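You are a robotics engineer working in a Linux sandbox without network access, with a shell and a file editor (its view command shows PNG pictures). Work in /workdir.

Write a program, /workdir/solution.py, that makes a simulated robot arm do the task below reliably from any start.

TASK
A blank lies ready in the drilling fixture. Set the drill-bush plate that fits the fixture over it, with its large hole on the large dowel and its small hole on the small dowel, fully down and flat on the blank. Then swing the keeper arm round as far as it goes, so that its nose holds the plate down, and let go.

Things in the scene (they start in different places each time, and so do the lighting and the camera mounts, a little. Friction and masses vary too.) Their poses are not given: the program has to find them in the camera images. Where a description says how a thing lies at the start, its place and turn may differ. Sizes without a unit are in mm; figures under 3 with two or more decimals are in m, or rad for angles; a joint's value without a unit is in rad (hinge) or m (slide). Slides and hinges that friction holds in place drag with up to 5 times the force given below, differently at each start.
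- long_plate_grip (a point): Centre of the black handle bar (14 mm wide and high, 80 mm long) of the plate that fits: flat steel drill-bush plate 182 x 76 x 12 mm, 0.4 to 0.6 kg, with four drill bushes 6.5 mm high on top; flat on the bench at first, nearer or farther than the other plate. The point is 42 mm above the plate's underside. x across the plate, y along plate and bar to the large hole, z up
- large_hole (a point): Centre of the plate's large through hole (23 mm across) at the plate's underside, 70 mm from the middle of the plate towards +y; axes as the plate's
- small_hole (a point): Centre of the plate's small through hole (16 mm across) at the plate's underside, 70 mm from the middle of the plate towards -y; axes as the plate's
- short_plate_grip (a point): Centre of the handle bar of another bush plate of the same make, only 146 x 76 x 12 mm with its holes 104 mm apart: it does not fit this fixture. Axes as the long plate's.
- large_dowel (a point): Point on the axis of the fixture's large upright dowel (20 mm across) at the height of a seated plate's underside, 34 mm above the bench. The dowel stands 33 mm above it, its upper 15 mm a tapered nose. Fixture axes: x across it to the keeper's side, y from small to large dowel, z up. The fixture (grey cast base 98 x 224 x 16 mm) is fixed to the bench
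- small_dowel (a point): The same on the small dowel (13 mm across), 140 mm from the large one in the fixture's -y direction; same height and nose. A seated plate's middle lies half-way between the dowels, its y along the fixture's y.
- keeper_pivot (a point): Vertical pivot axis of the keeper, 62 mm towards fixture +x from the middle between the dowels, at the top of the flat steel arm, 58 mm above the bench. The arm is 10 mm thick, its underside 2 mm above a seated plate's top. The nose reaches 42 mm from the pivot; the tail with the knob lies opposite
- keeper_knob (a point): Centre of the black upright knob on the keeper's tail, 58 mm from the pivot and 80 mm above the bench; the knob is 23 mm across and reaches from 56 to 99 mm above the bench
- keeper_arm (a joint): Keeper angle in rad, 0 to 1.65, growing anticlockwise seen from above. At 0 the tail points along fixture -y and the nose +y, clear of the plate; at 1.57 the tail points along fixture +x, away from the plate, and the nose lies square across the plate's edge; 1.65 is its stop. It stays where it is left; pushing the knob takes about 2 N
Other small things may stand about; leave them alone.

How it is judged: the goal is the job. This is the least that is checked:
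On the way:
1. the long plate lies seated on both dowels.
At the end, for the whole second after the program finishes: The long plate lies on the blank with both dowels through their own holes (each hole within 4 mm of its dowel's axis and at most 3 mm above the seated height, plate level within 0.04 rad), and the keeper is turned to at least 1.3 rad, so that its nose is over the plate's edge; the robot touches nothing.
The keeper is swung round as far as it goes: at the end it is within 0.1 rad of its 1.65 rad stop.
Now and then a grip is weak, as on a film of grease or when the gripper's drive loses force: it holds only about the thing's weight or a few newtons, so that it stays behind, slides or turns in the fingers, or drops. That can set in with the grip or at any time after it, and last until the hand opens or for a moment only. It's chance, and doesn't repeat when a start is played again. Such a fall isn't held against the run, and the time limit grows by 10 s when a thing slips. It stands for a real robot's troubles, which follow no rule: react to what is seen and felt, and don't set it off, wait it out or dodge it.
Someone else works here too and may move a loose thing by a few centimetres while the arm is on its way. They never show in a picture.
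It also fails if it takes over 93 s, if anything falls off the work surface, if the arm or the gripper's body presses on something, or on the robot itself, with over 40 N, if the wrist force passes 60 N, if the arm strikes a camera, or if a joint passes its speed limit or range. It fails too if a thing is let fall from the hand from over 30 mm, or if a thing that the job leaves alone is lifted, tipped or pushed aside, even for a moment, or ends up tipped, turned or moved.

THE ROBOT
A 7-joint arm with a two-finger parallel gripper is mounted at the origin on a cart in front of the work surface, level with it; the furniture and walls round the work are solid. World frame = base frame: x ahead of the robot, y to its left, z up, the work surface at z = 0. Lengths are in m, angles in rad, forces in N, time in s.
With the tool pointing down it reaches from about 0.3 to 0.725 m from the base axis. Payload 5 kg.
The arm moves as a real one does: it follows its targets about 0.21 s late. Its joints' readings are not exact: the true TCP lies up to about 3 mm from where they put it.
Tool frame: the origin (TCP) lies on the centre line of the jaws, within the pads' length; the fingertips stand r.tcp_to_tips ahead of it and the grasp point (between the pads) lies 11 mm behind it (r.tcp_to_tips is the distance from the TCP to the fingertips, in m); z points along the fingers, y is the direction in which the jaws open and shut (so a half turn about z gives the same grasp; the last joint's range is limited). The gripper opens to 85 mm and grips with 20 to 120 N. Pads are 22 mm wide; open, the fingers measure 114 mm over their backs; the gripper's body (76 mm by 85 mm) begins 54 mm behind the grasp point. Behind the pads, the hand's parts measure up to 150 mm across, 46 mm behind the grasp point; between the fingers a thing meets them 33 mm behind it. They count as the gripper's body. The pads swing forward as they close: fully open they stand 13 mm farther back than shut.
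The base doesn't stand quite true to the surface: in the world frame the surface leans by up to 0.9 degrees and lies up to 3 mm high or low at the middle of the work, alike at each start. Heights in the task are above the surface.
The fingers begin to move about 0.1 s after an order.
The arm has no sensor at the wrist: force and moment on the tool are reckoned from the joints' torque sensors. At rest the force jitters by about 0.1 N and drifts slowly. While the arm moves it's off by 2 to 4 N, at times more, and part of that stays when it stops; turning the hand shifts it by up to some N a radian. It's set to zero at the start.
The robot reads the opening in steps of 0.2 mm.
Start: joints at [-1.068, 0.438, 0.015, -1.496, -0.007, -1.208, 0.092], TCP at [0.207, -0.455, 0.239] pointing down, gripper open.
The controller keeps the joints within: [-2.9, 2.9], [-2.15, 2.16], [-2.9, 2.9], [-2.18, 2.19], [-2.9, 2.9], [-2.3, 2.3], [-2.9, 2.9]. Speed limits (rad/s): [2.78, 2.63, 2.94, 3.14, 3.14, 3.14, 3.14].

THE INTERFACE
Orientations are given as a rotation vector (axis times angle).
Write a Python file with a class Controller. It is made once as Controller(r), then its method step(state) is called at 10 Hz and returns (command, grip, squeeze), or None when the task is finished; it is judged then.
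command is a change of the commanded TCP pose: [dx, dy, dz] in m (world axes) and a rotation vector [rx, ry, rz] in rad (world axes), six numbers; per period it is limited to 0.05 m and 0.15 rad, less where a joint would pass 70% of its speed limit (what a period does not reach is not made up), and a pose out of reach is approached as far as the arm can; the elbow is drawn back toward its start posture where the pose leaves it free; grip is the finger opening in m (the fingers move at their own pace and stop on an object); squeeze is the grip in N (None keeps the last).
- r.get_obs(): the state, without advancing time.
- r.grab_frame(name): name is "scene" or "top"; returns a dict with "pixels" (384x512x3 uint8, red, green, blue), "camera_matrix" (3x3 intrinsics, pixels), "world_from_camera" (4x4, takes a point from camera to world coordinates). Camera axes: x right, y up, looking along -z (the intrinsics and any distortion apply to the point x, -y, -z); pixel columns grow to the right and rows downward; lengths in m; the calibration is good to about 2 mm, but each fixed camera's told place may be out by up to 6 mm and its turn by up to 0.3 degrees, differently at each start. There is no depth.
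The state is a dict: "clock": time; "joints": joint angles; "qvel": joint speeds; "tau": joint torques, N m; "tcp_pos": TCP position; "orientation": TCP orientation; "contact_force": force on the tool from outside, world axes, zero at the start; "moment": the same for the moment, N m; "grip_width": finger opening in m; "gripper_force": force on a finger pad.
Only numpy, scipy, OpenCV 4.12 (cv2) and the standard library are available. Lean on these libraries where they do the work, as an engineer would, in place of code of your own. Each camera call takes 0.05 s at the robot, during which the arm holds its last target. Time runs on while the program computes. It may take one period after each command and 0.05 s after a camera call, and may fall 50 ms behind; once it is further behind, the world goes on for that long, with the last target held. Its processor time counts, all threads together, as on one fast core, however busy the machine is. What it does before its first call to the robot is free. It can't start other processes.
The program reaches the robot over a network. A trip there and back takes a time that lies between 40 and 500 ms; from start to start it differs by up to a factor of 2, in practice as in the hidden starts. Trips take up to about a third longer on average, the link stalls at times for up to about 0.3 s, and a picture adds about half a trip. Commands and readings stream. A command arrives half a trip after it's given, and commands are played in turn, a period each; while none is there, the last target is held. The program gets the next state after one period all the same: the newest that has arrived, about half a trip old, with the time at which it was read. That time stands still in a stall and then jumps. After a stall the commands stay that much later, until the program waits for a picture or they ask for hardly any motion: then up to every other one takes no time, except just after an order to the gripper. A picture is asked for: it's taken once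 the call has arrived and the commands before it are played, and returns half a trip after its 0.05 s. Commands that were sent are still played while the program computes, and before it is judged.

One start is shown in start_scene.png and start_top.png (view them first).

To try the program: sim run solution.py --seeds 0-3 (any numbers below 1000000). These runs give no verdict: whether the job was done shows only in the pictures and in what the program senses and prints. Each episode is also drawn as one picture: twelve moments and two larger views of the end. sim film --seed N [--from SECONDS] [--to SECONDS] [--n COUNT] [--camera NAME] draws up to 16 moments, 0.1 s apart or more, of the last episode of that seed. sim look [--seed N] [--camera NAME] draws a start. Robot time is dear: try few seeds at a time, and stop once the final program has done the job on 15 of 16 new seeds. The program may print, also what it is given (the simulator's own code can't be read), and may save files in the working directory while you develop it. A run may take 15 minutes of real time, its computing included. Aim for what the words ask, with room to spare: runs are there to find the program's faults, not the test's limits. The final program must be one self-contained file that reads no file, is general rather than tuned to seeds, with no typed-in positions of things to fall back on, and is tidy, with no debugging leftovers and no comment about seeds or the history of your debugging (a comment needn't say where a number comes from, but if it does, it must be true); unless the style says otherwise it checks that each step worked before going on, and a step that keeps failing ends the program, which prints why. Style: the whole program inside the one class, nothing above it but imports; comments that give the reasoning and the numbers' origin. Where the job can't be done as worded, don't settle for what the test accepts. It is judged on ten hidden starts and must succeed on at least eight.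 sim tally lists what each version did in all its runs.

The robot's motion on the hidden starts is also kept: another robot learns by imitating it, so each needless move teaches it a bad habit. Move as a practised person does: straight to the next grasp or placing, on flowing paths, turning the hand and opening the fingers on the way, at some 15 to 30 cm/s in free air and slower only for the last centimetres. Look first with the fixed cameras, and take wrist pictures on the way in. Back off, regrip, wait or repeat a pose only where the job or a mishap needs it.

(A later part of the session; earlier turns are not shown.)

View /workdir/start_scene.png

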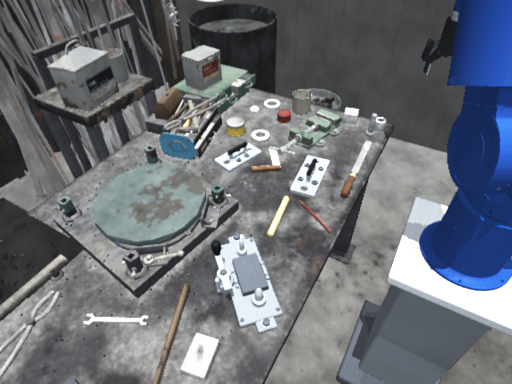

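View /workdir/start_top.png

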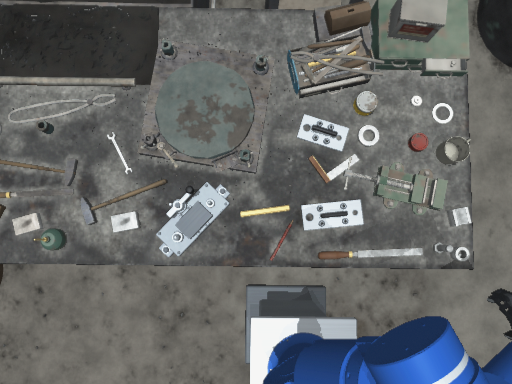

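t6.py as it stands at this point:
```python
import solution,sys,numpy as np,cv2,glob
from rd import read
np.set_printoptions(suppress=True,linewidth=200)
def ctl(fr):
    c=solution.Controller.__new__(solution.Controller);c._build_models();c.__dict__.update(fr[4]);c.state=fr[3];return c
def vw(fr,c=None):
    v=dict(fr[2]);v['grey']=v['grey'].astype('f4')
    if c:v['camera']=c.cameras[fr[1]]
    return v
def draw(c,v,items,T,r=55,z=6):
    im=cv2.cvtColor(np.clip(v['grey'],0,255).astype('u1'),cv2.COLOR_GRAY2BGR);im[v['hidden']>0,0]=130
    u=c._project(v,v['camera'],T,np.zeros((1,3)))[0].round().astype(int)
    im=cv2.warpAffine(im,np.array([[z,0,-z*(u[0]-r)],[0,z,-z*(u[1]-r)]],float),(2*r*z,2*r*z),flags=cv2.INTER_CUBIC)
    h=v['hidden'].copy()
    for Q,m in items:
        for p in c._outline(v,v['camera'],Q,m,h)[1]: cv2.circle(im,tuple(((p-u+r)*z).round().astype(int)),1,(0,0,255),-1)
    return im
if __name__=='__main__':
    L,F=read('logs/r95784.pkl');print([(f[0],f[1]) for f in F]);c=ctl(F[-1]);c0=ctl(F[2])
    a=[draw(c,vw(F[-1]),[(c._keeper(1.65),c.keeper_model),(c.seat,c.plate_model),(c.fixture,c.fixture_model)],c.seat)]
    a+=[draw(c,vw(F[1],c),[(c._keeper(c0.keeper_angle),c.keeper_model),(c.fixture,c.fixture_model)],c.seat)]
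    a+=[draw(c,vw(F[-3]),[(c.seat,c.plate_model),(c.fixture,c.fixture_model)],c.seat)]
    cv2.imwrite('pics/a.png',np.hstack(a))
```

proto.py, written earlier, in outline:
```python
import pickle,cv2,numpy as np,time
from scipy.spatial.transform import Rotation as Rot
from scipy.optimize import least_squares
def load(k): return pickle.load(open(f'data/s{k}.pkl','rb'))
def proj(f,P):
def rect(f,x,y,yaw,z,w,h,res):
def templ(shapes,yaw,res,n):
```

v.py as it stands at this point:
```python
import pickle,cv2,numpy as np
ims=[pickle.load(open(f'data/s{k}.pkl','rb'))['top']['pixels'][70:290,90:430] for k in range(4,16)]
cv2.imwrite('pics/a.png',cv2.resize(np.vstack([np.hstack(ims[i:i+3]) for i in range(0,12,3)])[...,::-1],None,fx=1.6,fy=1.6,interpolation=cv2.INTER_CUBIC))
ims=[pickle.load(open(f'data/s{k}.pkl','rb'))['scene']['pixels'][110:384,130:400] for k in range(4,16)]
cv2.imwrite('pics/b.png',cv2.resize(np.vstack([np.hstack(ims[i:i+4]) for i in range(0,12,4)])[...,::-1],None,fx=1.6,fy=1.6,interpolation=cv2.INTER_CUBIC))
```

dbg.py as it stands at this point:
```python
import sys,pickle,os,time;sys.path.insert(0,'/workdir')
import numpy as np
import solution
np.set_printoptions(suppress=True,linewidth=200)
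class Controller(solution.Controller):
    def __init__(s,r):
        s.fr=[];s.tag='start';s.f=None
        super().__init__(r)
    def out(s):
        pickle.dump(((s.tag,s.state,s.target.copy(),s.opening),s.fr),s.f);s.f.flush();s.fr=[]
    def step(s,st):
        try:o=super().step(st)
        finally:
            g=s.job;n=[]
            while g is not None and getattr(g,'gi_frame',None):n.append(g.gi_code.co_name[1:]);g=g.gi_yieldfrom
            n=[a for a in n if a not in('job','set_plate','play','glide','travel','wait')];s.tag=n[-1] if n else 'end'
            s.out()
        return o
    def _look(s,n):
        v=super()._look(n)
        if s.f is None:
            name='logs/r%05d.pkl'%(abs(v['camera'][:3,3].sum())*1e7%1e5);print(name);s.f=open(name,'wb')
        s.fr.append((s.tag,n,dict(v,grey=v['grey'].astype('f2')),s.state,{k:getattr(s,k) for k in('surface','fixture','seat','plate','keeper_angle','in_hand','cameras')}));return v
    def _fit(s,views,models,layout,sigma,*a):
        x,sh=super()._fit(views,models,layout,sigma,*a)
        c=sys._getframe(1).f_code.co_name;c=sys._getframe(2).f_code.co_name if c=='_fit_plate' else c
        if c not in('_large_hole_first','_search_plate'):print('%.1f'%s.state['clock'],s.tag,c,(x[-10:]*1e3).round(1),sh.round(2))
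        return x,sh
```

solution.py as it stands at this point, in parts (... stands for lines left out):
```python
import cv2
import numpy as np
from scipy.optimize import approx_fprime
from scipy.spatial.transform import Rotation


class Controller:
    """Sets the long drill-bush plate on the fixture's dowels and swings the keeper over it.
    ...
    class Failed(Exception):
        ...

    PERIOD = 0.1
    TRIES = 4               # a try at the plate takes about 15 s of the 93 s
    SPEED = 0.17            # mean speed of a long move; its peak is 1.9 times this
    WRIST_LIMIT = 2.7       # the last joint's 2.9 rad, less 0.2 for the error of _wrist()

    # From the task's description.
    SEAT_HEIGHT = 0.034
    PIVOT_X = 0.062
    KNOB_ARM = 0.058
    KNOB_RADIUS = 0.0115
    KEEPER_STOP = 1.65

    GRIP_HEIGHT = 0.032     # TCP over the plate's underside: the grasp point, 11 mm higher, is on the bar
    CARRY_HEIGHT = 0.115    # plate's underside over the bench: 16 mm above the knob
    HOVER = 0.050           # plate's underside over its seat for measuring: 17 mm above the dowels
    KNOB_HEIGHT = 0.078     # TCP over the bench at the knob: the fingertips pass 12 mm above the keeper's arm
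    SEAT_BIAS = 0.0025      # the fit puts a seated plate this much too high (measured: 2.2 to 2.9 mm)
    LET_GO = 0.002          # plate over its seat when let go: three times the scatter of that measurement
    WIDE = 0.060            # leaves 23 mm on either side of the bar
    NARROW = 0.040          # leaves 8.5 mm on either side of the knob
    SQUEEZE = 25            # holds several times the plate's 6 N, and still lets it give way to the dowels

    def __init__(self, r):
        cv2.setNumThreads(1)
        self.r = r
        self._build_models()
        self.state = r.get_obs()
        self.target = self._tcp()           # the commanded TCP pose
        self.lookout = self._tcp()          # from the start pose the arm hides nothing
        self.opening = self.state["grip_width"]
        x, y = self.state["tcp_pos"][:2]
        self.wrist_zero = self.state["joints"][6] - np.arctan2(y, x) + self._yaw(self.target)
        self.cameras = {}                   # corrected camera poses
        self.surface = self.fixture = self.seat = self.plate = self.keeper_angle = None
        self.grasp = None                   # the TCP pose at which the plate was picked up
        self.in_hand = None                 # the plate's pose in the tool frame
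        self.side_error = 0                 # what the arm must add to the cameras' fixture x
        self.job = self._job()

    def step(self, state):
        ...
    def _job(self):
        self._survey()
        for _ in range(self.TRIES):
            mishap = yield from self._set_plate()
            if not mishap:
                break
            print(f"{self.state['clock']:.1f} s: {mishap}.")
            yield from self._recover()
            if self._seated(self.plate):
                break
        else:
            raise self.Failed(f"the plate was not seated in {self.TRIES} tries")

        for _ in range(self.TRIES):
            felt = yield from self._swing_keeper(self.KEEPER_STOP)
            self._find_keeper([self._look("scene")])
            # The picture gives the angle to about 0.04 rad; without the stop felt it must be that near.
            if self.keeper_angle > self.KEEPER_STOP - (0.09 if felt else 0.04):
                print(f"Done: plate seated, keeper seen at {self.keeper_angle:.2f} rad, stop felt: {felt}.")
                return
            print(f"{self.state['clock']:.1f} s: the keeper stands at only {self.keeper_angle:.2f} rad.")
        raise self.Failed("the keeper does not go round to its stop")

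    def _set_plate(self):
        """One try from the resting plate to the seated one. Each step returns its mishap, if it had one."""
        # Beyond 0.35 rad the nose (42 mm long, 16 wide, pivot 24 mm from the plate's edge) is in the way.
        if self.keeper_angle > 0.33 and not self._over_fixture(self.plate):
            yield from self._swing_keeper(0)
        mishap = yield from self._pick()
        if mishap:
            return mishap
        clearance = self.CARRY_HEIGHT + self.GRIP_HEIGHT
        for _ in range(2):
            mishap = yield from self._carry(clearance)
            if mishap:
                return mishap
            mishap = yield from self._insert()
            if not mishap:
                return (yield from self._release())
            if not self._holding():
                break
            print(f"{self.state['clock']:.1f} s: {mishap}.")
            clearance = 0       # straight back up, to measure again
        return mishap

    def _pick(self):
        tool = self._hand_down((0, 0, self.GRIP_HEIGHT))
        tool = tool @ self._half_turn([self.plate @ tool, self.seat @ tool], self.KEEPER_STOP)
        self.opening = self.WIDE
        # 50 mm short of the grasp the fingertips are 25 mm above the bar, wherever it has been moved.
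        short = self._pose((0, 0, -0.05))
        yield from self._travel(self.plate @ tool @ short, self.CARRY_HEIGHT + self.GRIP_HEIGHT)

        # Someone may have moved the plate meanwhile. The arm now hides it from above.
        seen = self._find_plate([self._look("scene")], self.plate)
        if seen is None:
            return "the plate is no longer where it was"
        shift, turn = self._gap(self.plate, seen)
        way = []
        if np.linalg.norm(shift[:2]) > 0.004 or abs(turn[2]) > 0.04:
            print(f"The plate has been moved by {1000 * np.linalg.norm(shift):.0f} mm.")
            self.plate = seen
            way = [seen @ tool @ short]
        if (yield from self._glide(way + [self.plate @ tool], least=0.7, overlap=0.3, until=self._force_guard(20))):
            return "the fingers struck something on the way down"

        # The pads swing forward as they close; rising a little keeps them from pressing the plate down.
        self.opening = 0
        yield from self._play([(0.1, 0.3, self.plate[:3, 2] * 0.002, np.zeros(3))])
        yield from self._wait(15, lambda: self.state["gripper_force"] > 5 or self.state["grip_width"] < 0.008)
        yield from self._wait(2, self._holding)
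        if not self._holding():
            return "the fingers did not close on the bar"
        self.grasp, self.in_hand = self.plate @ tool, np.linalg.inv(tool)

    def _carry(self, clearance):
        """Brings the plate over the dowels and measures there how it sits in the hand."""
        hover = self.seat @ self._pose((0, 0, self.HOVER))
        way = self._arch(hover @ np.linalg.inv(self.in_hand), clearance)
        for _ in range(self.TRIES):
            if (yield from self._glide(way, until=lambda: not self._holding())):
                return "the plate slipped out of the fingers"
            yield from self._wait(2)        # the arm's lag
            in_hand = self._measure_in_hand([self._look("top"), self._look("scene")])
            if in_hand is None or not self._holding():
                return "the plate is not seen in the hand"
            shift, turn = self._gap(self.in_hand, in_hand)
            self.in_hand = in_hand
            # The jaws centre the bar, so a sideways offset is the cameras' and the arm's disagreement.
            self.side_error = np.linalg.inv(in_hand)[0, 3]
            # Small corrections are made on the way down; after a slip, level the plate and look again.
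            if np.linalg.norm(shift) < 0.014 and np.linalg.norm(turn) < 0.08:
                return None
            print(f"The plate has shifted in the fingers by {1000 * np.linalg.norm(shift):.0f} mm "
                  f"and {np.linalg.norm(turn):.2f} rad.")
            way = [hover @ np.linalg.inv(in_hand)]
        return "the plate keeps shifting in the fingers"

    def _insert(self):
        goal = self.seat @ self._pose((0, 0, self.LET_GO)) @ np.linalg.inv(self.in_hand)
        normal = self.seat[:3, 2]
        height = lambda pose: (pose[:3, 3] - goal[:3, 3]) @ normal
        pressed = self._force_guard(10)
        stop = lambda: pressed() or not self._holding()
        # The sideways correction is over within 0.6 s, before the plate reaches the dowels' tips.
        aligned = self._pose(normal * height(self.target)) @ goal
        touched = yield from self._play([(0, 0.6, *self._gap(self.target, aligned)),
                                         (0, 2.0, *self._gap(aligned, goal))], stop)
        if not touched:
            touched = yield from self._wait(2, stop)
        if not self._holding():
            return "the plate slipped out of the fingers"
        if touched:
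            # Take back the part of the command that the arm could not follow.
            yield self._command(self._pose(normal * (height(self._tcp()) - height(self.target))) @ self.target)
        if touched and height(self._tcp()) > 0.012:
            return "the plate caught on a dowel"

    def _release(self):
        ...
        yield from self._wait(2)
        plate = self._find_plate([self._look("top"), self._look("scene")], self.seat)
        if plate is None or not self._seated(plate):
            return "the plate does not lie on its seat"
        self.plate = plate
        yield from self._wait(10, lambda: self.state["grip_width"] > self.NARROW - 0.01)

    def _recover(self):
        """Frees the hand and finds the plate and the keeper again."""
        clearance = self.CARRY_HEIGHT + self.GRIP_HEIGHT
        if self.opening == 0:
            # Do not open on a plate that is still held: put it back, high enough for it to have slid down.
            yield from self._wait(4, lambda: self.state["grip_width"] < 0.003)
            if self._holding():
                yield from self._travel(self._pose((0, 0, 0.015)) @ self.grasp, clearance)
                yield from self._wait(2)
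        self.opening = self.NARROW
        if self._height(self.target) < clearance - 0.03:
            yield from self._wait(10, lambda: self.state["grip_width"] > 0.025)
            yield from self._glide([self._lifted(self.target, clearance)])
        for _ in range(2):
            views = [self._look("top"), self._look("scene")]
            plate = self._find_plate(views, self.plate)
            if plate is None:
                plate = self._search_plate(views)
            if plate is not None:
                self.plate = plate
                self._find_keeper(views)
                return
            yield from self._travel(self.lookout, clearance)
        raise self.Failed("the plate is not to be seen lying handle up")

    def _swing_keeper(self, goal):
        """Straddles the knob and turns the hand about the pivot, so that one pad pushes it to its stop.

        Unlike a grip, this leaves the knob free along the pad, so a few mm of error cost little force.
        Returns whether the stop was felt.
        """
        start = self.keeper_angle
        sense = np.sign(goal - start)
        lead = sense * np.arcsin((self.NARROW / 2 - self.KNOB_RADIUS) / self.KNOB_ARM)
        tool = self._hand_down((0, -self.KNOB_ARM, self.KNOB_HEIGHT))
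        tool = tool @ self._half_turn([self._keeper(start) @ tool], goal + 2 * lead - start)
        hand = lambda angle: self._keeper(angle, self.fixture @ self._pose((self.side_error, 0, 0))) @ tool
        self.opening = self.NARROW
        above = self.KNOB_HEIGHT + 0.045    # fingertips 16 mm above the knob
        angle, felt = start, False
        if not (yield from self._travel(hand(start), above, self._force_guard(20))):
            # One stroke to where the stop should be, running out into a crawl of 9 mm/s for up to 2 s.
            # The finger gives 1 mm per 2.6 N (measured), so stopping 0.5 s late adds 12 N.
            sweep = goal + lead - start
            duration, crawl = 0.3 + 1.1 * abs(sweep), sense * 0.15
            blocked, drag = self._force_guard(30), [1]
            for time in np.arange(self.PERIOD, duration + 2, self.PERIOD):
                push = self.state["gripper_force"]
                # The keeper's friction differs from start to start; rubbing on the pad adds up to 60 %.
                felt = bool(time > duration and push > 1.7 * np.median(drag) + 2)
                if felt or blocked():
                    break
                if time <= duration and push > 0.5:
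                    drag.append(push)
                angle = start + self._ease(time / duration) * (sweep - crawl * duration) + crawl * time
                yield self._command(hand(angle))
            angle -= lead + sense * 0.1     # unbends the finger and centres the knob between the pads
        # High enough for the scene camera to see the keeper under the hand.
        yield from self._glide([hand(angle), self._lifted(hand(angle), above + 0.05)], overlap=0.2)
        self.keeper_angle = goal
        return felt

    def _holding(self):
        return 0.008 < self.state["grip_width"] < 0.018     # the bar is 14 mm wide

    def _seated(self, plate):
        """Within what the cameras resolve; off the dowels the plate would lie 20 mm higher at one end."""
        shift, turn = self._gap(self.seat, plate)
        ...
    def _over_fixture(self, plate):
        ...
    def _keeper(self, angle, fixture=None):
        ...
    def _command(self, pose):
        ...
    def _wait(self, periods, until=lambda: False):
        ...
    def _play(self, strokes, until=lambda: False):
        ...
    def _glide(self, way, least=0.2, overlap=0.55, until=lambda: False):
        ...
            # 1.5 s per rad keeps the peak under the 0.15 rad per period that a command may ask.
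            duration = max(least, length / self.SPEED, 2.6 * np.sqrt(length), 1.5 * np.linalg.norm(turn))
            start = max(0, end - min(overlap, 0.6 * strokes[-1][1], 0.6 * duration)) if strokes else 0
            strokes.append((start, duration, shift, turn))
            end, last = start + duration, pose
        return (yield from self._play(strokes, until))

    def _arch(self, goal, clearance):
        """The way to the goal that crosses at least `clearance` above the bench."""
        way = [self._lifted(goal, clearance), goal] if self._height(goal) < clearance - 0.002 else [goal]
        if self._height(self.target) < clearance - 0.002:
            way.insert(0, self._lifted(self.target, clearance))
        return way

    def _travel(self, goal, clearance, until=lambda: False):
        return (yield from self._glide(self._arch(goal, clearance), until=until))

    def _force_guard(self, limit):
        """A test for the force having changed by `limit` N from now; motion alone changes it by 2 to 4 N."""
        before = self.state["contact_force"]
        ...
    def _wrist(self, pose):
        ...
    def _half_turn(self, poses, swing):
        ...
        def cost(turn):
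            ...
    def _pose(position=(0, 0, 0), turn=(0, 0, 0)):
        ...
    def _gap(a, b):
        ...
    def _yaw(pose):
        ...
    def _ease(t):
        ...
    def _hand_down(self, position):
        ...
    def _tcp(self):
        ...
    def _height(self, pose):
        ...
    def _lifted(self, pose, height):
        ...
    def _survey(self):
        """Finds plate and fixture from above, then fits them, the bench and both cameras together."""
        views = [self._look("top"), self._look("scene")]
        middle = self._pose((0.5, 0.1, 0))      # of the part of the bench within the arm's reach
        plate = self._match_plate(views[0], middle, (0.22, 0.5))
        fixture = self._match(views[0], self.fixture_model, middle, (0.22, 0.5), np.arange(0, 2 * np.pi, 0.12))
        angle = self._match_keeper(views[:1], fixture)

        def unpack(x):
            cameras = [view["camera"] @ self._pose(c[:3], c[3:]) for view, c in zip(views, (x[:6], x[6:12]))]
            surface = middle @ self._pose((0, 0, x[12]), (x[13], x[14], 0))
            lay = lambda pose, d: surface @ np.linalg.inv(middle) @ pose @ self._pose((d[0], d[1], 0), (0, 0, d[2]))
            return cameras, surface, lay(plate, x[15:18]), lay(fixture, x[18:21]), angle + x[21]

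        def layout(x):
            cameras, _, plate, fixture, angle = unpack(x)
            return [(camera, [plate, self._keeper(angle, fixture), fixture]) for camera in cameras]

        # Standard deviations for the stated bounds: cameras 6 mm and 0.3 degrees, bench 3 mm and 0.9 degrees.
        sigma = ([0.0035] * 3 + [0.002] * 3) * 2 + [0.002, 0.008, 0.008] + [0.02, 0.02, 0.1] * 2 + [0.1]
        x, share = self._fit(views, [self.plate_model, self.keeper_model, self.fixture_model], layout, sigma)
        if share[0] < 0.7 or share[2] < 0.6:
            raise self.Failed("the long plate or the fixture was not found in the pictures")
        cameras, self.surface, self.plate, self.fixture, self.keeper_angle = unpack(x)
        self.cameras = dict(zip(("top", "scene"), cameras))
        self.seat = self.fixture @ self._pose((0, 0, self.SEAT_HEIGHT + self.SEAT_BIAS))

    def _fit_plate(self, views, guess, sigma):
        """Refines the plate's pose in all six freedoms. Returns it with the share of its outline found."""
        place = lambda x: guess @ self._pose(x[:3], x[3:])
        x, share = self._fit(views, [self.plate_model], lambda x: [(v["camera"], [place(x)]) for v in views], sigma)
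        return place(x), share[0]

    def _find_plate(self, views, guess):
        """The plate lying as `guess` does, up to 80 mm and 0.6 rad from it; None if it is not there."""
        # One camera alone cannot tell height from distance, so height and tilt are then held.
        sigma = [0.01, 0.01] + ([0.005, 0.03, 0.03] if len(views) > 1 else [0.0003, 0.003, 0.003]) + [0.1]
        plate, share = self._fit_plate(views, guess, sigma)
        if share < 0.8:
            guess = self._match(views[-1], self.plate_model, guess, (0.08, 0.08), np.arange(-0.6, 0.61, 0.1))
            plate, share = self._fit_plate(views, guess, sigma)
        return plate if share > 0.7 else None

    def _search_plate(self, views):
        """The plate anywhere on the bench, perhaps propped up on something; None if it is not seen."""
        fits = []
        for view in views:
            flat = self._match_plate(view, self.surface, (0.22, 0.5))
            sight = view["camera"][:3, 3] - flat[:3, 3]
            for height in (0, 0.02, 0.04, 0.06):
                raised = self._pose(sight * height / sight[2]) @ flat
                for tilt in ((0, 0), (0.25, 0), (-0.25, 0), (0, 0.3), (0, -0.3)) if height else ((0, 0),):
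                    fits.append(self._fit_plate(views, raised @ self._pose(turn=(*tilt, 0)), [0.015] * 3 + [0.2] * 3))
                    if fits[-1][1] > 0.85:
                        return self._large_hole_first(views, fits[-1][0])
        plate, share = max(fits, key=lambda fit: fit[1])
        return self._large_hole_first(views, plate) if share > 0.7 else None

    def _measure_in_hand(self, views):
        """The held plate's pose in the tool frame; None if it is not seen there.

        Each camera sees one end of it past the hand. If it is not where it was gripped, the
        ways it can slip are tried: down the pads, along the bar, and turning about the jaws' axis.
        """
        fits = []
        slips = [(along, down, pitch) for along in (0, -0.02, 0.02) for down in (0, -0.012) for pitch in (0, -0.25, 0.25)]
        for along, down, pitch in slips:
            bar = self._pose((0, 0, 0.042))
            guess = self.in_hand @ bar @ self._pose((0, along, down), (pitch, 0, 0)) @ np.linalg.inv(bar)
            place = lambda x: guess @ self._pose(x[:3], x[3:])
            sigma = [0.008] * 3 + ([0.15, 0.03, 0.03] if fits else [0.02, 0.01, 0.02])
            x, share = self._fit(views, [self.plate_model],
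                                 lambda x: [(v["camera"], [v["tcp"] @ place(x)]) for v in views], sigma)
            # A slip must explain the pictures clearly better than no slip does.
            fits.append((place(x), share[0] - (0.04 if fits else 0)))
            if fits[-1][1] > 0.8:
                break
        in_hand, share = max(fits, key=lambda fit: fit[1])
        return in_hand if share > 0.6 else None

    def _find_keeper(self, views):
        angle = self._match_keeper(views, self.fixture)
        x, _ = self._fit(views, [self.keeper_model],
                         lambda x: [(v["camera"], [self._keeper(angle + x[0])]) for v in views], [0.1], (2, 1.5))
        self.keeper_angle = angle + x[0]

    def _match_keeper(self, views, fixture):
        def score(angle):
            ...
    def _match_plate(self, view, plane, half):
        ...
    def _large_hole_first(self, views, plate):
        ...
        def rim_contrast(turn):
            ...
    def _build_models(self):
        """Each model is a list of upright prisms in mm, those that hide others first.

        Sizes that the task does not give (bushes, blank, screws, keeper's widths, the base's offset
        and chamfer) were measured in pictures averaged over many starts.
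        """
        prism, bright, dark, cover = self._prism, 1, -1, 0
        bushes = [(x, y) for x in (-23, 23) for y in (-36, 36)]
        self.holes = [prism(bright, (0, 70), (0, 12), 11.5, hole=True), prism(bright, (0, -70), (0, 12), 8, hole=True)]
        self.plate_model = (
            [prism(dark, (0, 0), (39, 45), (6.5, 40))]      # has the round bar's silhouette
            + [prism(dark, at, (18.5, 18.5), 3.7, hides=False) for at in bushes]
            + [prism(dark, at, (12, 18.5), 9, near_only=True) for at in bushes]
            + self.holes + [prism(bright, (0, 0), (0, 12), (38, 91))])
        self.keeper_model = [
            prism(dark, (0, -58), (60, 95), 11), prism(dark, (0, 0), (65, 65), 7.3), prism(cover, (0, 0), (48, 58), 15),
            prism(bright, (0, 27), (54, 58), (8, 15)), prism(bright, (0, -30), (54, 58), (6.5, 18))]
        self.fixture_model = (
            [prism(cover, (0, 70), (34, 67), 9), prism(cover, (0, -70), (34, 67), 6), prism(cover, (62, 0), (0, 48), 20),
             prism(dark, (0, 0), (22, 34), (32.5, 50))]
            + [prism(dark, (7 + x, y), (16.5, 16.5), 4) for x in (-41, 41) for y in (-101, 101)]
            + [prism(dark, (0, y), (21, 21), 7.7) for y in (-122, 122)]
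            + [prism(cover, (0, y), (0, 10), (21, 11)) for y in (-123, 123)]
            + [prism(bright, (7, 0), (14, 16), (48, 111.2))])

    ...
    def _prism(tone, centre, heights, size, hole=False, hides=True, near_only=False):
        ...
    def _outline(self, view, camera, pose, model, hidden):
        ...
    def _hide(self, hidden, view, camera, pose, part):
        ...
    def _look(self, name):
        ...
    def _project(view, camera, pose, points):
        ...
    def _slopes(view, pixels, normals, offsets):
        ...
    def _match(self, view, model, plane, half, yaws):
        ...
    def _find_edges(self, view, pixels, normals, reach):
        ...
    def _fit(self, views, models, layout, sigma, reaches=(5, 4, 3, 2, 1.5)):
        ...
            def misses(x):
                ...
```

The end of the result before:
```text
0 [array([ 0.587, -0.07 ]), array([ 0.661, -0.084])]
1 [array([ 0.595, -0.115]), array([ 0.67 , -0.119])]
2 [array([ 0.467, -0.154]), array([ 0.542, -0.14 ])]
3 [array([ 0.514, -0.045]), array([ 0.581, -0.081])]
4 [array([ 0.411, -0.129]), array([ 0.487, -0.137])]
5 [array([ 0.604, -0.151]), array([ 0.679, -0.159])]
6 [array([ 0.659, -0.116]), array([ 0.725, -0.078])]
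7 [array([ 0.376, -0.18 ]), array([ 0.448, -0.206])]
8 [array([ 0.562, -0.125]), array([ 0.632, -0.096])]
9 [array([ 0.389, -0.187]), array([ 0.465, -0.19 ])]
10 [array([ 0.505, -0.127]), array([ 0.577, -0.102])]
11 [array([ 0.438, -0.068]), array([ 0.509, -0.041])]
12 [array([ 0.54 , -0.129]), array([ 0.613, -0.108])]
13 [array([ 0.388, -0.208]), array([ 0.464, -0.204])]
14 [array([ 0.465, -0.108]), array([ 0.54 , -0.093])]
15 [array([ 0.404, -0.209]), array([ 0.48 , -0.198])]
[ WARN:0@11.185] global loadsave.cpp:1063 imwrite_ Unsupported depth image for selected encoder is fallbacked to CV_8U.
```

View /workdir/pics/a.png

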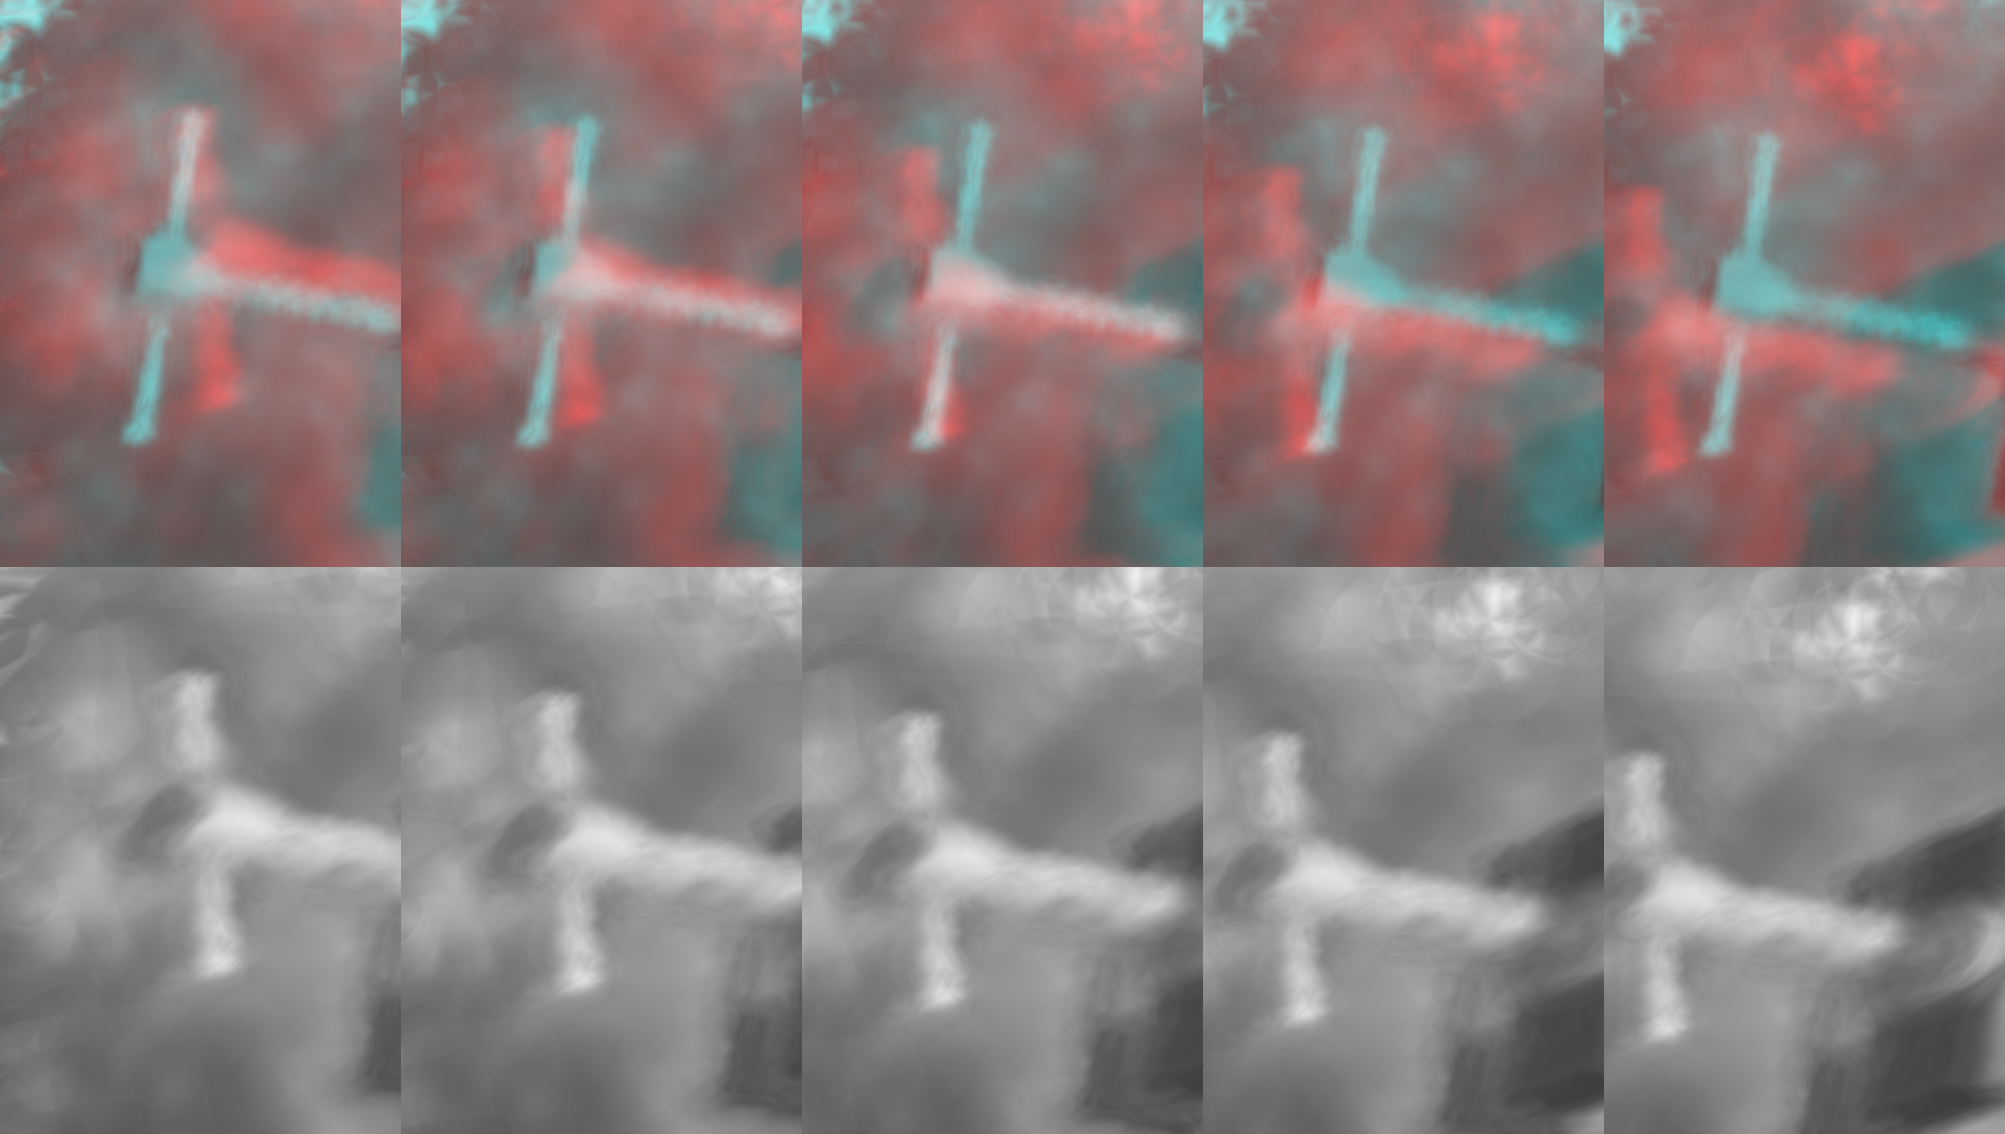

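```bash
cd /workdir; python3 - <<'E'
s=open('solution.py').read()
def rep(a,b):
    global s
    assert s.count(a)==1,a
    s=s.replace(a,b)
rep("SEAT_BIAS = 0.0025      # the fit puts a seated plate this much too high (measured: 2.2 to 2.9 mm)","SEAT_BIAS = 0.003       # the fit puts a seated plate this much too high (measured: 2 to 4 mm)")
rep("LET_GO = 0.002 ","LET_GO = 0.003 ")
rep("    SEAT_HEIGHT = 0.034\n","    PLATE_END = 0.091\n    BAR_HEIGHT = 0.042\n    SEAT_HEIGHT = 0.034\n")
rep("""        clearance = self.CARRY_HEIGHT + self.GRIP_HEIGHT
        for _ in range(2):
            mishap = yield from self._carry(clearance)
""","""        way = self._draw_out()
        way += self._arch(self._hover(), self.CLEARANCE, *way[-1:])
        for _ in range(2):
            mishap = yield from self._carry(way)
""")
rep("            clearance = 0       # straight back up, to measure again\n","            way = [self._hover()]       # straight back up, to measure again\n")
rep("CARRY_HEIGHT = 0.115    # plate's underside over the bench: 16 mm above the knob","CLEARANCE = 0.147       # TCP over the bench on the way: a held plate passes 16 mm above the knob")
rep("short, self.CARRY_HEIGHT + self.GRIP_HEIGHT)","short, self.CLEARANCE)")
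rep("        clearance = self.CARRY_HEIGHT + self.GRIP_HEIGHT\n","")
a=s.index("    def _recover(");b=s.index("    def _swing_keeper(")
s=s[:a]+s[a:b].replace("clearance","self.CLEARANCE")+s[b:]
a=s.index("    def _carry(");b=s.index("        for _ in range(self.TRIES):\n            if (yield from self._glide(way, until")
s=s[:a]+'''    def _draw_out(self):
        """The start of the way for a plate whose trailing end lies under something, such as a vice's bar.

        It is drawn out lengthways, its trailing end low and its leading end tipped up over small things.
        """
        ahead = np.sign((self.seat[:3, 3] - self.plate[:3, 3]) @ self.plate[:3, 1])
        distance = self._overhang(-ahead)
        if not distance or self._over_fixture(self.plate):
            return []
        print(f"Something reaches over the plate's end: drawing it out by {1000 * distance:.0f} mm.")
        edge = self.plate @ self._pose((0, -ahead * self.PLATE_END, 0))
        tipped = lambda y: edge @ self._pose((0, ahead * y, 0.002), (ahead * 0.12, 0, 0)) @ np.linalg.inv(edge)
        return [tipped(0) @ self.target, tipped(distance) @ self.target]

    def _carry(self, way):
        """Brings the plate over the dowels and measures there how it sits in the hand."""
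'''+s[b:]
rep("way = [hover @ np.linalg.inv(in_hand)]","way = [self._hover()]")
rep("np.linalg.norm(shift) < 0.014 and np.linalg.norm(turn) < 0.08","np.linalg.norm(shift) < 0.012 and np.linalg.norm(turn) < 0.045")
rep("    def _holding(self):",'''    def _hover(self):
        return self.seat @ self._pose((0, 0, self.HOVER)) @ np.linalg.inv(self.in_hand)

    def _holding(self):''')
a=s.index("    def _arch(");b=s.index("    def _travel(")
s=s[:a]+'''    def _arch(self, goal, clearance, start=None):
        """The way to the goal that crosses at least `clearance` above the bench."""
        start = self.target if start is None else start
        return [self._lifted(pose, clearance) for pose in (start, goal) if self._height(pose) < clearance - 0.002] + [goal]

'''+s[b:]
rep("""        lead = sense * np.arcsin((self.NARROW / 2 - self.KNOB_RADIUS) / self.KNOB_ARM)
        tool = self._hand_down((0, -self.KNOB_ARM, self.KNOB_HEIGHT))
""","""        # The pushing pad is kept in a plane through the pivot; then its friction cannot jam the keeper.
        # It starts `trail` behind the knob's centre and meets the knob after turning by `lead`.
        trail = sense * np.arcsin(self.NARROW / 2 / self.KNOB_ARM)
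        lead = trail - sense * np.arcsin(self.KNOB_RADIUS / self.KNOB_ARM)
        tool = self._pose(turn=(0, 0, -trail)) @ self._hand_down(
            (sense * self.NARROW / 2, -self.KNOB_ARM * np.cos(trail - lead), self.KNOB_HEIGHT))
""")
rep("""                # The keeper's friction differs from start to start; rubbing on the pad adds up to 60 %.
                felt = bool(time > duration and push > 1.7 * np.median(drag) + 2)""","""                # The keeper's friction differs from start to start, so it is measured on the way.
                felt = bool(time > duration and push > 1.3 * np.median(drag) + 2)""")
# survey: thin bright things
rep("""        self.seat = self.fixture""","""        self.first_view = dict(views[0], camera=cameras[0])
        self._hide(self.first_view["hidden"], self.first_view, cameras[0], self.plate, self.plate_model[-1])
        self.seat = self.fixture""")
rep("""        self.cameras = {}   ""","""        self.first_view = None              # the bench from above, before the arm hides it
        self.cameras = {}   """)
rep("    def _fit_plate(self, views, guess, sigma):",'''    def _overhang(self, end):
        """How far to draw the plate away from its end at +y (1) or -y (-1) before lifting it; 0 if it is free.

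        Bare metal over the bright plate cannot be seen, but its continuation beside the rim can. Parallax
        moves a thing 30 mm above the plate by up to 8 mm, so a band of 14 mm is searched.
        """
        view = self.first_view
        thin = cv2.morphologyEx(view["grey"], cv2.MORPH_TOPHAT, np.ones((9, 9))) * (view["hidden"] == 0)
        x, y = np.meshgrid(np.arange(-0.052, 0.053, 0.002), np.arange(0.05, self.PLATE_END + 0.015, 0.002))
        pixels = self._project(view, view["camera"], self.plate, np.dstack([x, end * y, np.full_like(x, 0.012)]))
        bright = cv2.remap(thin, np.float32(pixels), None, cv2.INTER_LINEAR) > 50    # the bench's grain is under 35
        return self.PLATE_END - y[bright].min() + 0.02 if bright.sum() > 2 else 0

    def _fit_plate(self, views, guess, sigma, model=None):''')
rep("self._fit(views, [self.plate_model], lambda x: [(v[\"camera\"], [place(x)]) for v in views], sigma)","self._fit(views, [model or self.plate_model],\n                             lambda x: [(v[\"camera\"], [place(x)]) for v in views], sigma)")
rep("""            plate, share = self._fit_plate(views, guess, sigma)
        return plate if share > 0.7 else None""","""            plate, share = self._fit_plate(views, guess, sigma)
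        # The short plate shows up to 0.78 of the long one's outline; on the bright fixture some of it is lost.
        return plate if share > (0.65 if self._over_fixture(plate) else 0.8) else None""")
rep("""is not seen.\"\"\"
        fits = []
        for view in views:
""","""is not seen.\"\"\"
        for view in views:
            # Blot out the short plate, which looks much like a tilted long one.
            short = self._match(view, self.short_model, self.surface, (0.22, 0.5), np.arange(0, np.pi, 0.1))
            short, share = self._fit_plate([view], short, [0.01, 0.01, 0.002, 0.01, 0.01, 0.1], self.short_model)
            if share > 0.87:
                for other in views:
                    self._hide(other["hidden"], other, other["camera"], short, self.short_model[-1])
                break
        fits = []
        for view in views:
""")
rep("return self._large_hole_first(views, plate) if share > 0.7 else None","return self._large_hole_first(views, plate) if share > 0.75 else None")
a=s.index("        fits = []\n        slips =");b=s.index("        in_hand, share = max(fits")
s=s[:a]+'''        bar = self._pose((0, 0, self.BAR_HEIGHT))
        fits = []
        for slip in itertools.product((0, -0.02, 0.02), (0, -0.012), (0, 0.2, -0.2)):
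            guess = self.in_hand @ bar @ self._pose((0, *slip[:2]), (slip[2], 0, 0))
            place = lambda x: guess @ self._pose(x[:3], x[3:]) @ np.linalg.inv(bar)
            sigma = [0.005, 0.01, 0.006, 0.1, 0.03, 0.03] if fits else [0.005, 0.005, 0.003, 0.04, 0.01, 0.02]
            x, share = self._fit(views, [self.plate_model],
                                 lambda x: [(v["camera"], [v["tcp"] @ place(x)]) for v in views], sigma)
            # A slip must explain the pictures clearly better than no slip does.
            fits.append((place(x), share[0] - (0.04 if fits else 0)))
            if fits[-1][1] > 0.82:
                break
'''+s[b:]
s=s.replace("import cv2\n","import itertools\n\nimport cv2\n",1)
a=s.index("        bushes = [(x, y)");b=s.index("        self.keeper_model = [")
s=s[:a]+'''
        def plate(half_length, hole_y, bush_y):
            bushes = list(itertools.product((-23, 23), (-bush_y, bush_y)))
            return ([prism(dark, (0, 0), (39, 45), (6.5, 40))]      # has the round bar's silhouette
                    + [prism(dark, at, (18.5, 18.5), 3.7, hides=False) for at in bushes]
                    + [prism(dark, at, (12, 18.5), 9, near_only=True) for at in bushes]
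                    + [prism(bright, (0, y), (0, 12), radius, hole=True) for y, radius in ((hole_y, 11.5), (-hole_y, 8))]
                    + [prism(bright, (0, 0), (0, 12), (38, half_length))])

        self.plate_model, self.short_model = plate(91, 70, 36), plate(73, 52, 18)
        self.holes = self.plate_model[-3:-1]
'''+s[b:]
open('solution.py','w').write(s)
E
cat > t11.py <<'E'
from t6 import *
from proto import load
class R:
    def __init__(s,d):s.d=d
    def get_obs(s):return s.d['obs']
    def grab_frame(s,n):return s.d[n]
ims=[]
for k in range(16):
    c=solution.Controller(R(load(k)));c._survey();V=[c._look('top'),c._look('scene')];view=c.first_view
    thin = cv2.morphologyEx(view["grey"], cv2.MORPH_TOPHAT, np.ones((9, 9))) * (view["hidden"] == 0)
    x, y = np.meshgrid(np.arange(-0.052, 0.053, 0.002), np.arange(0.05, .106, 0.002))
    px=c._project(view, view["camera"], c.plate, np.dstack([x, -y, np.full_like(x, 0.012)])).astype('f4')
    t=cv2.remap(thin,px,None,1);ims.append(np.vstack([cv2.remap(view['grey'],px,None,1),t*2]))
    sh=[]
    for v in V:
        short = c._match(v, c.short_model, c.surface, (0.22, 0.5), np.arange(0, np.pi, 0.1))
        sh.append(c._fit_plate([v], short, [0.01, 0.01, 0.002, 0.01, 0.01, 0.1], c.short_model)[1])
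    p=c._search_plate(V)
    print(k,round(c._overhang(-1),3),np.sort(t.ravel())[[-1,-3]].round(),np.round(sh,2),np.round(np.r_[c._gap(p,c.plate)]*1e3))
cv2.imwrite('pics/a.png',cv2.resize(np.vstack([np.hstack(ims[:8]),np.hstack(ims[8:])]).clip(0,255).astype('u1'),None,fx=4,fy=4))
for n in sorted(glob.glob('logs/r*.pkl')):
    L,F=read(n);I=[i for i,f in enumerate(F) if f[0]=='carry']
    for i in I[::2]:
        c=ctl(F[i]);ih=c._measure_in_hand([vw(F[i]),vw(F[i+1])]);s,t=c._gap(np.eye(4),np.linalg.inv(c.in_hand)@ih);print(n,(s*1e3).round(1),(t*1e3).round())
E
python3 t11.py
```

View /workdir/pics/a.png

```text
0 0 [35. 25.] [0.99 0.98] [-0.  0.  0.  2. 10. -1.]
1 0.011 [70. 68.] [0.87 0.92] [-0.  0. -0. -2. 11. -1.]
2 0.037 [112. 103.] [1.   0.92] [-0. -0. -0. -5.  8. -1.]
3 0 [27. 24.] [1.   0.97] [ 0. -0. -0.  1. -2.  0.]
4 0 [24. 22.] [1.   0.92] [-0. -0. -0.  2. 16. -0.]
5 0.043 [68. 64.] [0.99 0.99] [-0. -0. -0.  1. 19. -1.]
6 0 [16. 15.] [0.94 0.95] [-0. -0. -0. -6. 10. -1.]
7 0 [29. 29.] [1.   0.92] [-0.  0. -0.  1. 17. -1.]
8 0.035 [124. 112.] [0.98 0.98] [ 0. -0. -0. -3. -2.  0.]
9 0 [23. 22.] [0.95 0.93] [-0. -0. -0.  1. 16.  0.]
10 0.013 [116. 110.] [0.89 0.92] [ 0. -0. -0. -5.  2.  0.]
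11 0 [17. 16.] [0.87 0.93] [-0. -0. -1. -8.  3.  0.]
12 0.015 [88. 77.] [1.   0.91] [-0. -0. -0. -6. 19. -1.]
13 0 [39. 36.] [1.   0.92] [-0. -0. -0. -1.  8. -0.]
14 0 [15. 14.] [0.98 0.96] [-0. -0. -1. -8. 15. -1.]
15 0 [22. 20.] [1.   0.95] [-0. -0. -0. -4. 16. -1.]
logs/r02816.pkl [-4.5  3.6  1.2] [38. -4. -1.]
logs/r22727.pkl [0.9 8.  9.5] [ 81.  22. -10.]
logs/r22727.pkl [ 0.5 -1.6 -3.6] [17. -1.  0.]
logs/r47078.pkl [ 0.  -0.3 -0.7] [-17.   3. -13.]
logs/r68485.pkl [ 0.5 -2.6 -2.2] [-32.   0.  -0.]
logs/r95784.pkl [ 0.3 -3.6  0.5] [-27.   2.   6.]
logs/r97004.pkl [ 1.9 -3.  -1.5] [-34.   1.   0.]
logs/r97528.pkl [ 3.   5.9 -0.3] [139.  -2.  -0.]
```

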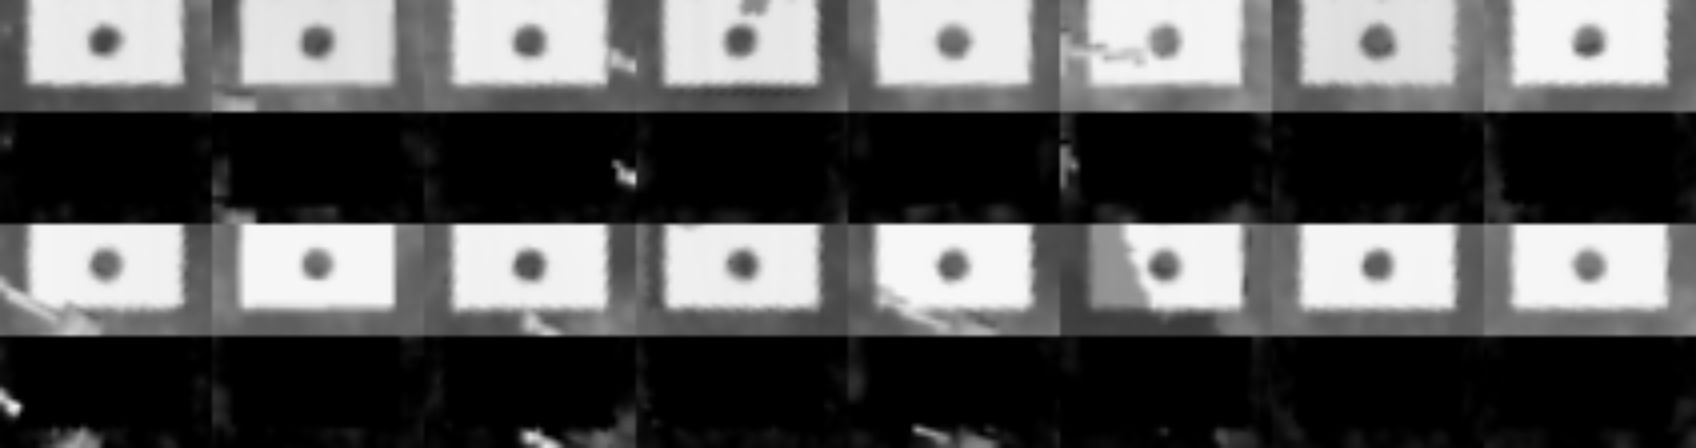

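```bash
cd /workdir; python3 - <<'E'
s=open('solution.py').read()
def rep(a,b):
    global s
    assert s.count(a)==1,a
    s=s.replace(a,b)
a=s.index("        bar = self._pose((0, 0, self.BAR_HEIGHT))");b=s.index("    def _find_keeper(")
s=s[:a]+'''        bar = self._pose((0, 0, self.BAR_HEIGHT))

        def fit(sigma, along=0, down=0, pitch=0):
            guess = self.in_hand @ bar @ self._pose((0, along, down), (pitch, 0, 0))
            place = lambda x: guess @ self._pose(x[:3], x[3:]) @ np.linalg.inv(bar)
            x, share = self._fit(views, [self.plate_model],
                                 lambda x: [(v["camera"], [v["tcp"] @ place(x)]) for v in views], sigma)
            return place(x), share[0]

        in_hand, best = fit([0.005, 0.005, 0.003, 0.04, 0.01, 0.02])
        slipped = np.linalg.norm(self._gap(self.in_hand, in_hand)[1]) > 0.06
        for slip in itertools.product((0, -0.02, 0.02), (0, -0.012), (0, 0.2, -0.2)):
            if best > 0.82:
                break
            pose, share = fit([0.005, 0.01, 0.006, 0.1, 0.03, 0.03], *slip)
            if share > best + 0.04:     # a slip must explain the pictures clearly better
                in_hand, best, slipped = pose, share, True
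        if not slipped:
            # The pictures give the pitch only to 0.03 rad, so a firm grip is the better guide to it.
            in_hand, best = fit([0.005, 0.005, 0.008, 0.012, 0.01, 0.02])
        return in_hand if best > 0.65 else None

'''+s[b:]
rep("np.linalg.norm(turn) < 0.045","np.linalg.norm(turn) < 0.05")
rep("""        goal = self.seat @ self._pose((0, 0, self.LET_GO)) @ np""","""        # After a slip the plate's pitch is less sure, and with it the height of its middle.
        goal = self.seat @ self._pose((0, 0, self.LET_GO * (2 if self.slipped else 1))) @ np""")
rep("""            way = [self._hover()]
""","""            way, self.slipped = [self._hover()], True
""")
rep("self.grasp, self.in_hand = self.plate @ tool, np.linalg.inv(tool)","self.grasp, self.in_hand, self.slipped = self.plate @ tool, np.linalg.inv(tool), False")
rep("        self.side_error = 0 ","        self.slipped = False                # whether it has shifted there\n        self.side_error = 0 ")
rep("> 50    # the bench's grain is under 35","> 45    # bare bench gave up to 39")
rep("return self.PLATE_END - y[bright].min() + 0.02 if","# A slanting bar may end on the plate, deeper in than where it crosses the rim: hence 35 mm at least.\n        return max(0.035, self.PLATE_END - y[bright].min() + 0.02) if")
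rep("np.arange(-0.052, 0.053, 0.002), np.arange(0.05, self.PLATE_END + 0.015, 0.002)","np.arange(-0.054, 0.055, 0.002), np.arange(0.05, self.PLATE_END + 0.015, 0.002)")
rep("so a band of 14 mm is searched","so a band of some 15 mm is searched")
open('solution.py','w').write(s)
E
sed -i "s/if c not in('_large_hole_first','_search_plate')/if c not in('_large_hole_first','_search_plate','_survey')/" dbg.py
sim run dbg.py --seeds 7-10
```

```text
seed 7: ran (20.72 s, 0.28 s of it while the program computed)
  peaks (forces smoothed over 0.04 s; joint_speed as a share of its limit): {'wrist_N': 33.57, 'joint_speed': 0.33}
  printed:
    logs/r47078.pkl
    5.3 pick _find_plate [0.1 0.8 0.  0.1 0.3 0.4] [0.94]
    10.1 carry fit [  0.1   0.3  -0.5 -11.    3.  -16.6] [0.84]
    10.1 carry fit [  0.2  -0.   -1.1  -1.1   3.3 -16.2] [0.84]
    13.4 release _find_plate [ 0.2 -0.1  0.1 -3.3  5.4  4.7] [0.86]
    19.3 swing_keeper _find_keeper [-21.2] [0.54]
    Done: plate seated, keeper seen at 1.63 rad, stop felt: True.
seed 8: ran (21.11 s, 0.27 s of it while the program computed)
  peaks (forces smoothed over 0.04 s; joint_speed as a share of its limit): {'wrist_N': 39.17, 'joint_speed': 0.33}; upsets: ['long_plate was moved 16 mm at 3.3 s']
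  printed:
    logs/r68485.pkl
    4.4 pick _find_plate [ 8.3 13.7  0.  -0.  -0.7 -5.9] [0.95]
    The plate has been moved by 16 mm.
    9.8 carry fit [  0.6  -1.7  -2.6 -24.1  -0.    1.3] [0.94]
    9.8 carry fit [ 0.6 -2.2 -3.8 -6.  -0.2  1.8] [0.93]
    13.0 release _find_plate [ -2.    0.6   0.6 -12.8   6.1  -2.5] [0.93]
    19.7 swing_keeper _find_keeper [-24.5] [0.5]
    Done: plate seated, keeper seen at 1.63 rad, stop felt: True.
seed 9: ran (21.25 s, 0.3 s of it while the program computed)
  peaks (forces smoothed over 0.04 s; joint_speed as a share of its limit): {'wrist_N': 31.02, 'joint_speed': 0.34}; upsets: ['long_plate was moved 22 mm at 3.5 s']
  printed:
    logs/r97528.pkl
    4.7 pick _find_plate [ -0.1  -5.    0.    0.2   0.  -40.3] [0.29]
    4.7 pick _find_plate [ 1.1  0.4  0.   0.5 -0.5 -7.6] [0.96]
    The plate has been moved by 22 mm.
    Something reaches over the plate's end: drawing it out by 35 mm.
    10.4 carry fit [  2.9  -2.3  -0.9 -18.3  -1.4   2.2] [0.93]
    10.4 carry fit [ 3.  -2.7 -1.7 -4.6 -1.2  4.2] [0.93]
    13.7 release _find_plate [-1.1 -0.4 -0.9  2.3  0.4 13.4] [0.94]
    19.8 swing_keeper _find_keeper [-18.7] [0.39]
    Done: plate seated, keeper seen at 1.63 rad, stop felt: True.
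seed 10: ran (20.36 s, 0.46 s of it while the program computed)
  peaks (forces smoothed over 0.04 s; joint_speed as a share of its limit): {'wrist_N': 27.07, 'joint_speed': 0.35}
  printed:
    logs/r22727.pkl
    4.8 pick _find_plate [-0.1 -0.   0.   1.  -0.1  2. ] [0.98]
    Something reaches over the plate's end: drawing it out by 35 mm.
    10.3 carry fit [  2.4  -0.3   1.  -11.9   2.   -6.1] [0.84]
    10.3 carry fit [ 2.4 -0.5  0.7 -3.   1.9 -5.3] [0.84]
    13.3 release _find_plate [-1.  -0.2  0.4 -8.6 14.4 -0.8] [0.84]
    19.0 swing_keeper _find_keeper [-7.5] [0.5]
    Done: plate seated, keeper seen at 1.64 rad, stop felt: True.
seed 7 drawn, picture: /workdir/pics/film_29_7.png
seed 8 drawn, picture: /workdir/pics/film_29_8.png
seed 9 drawn, picture: /workdir/pics/film_29_9.png
seed 10 drawn, picture: /workdir/pics/film_29_10.png
4 run
```

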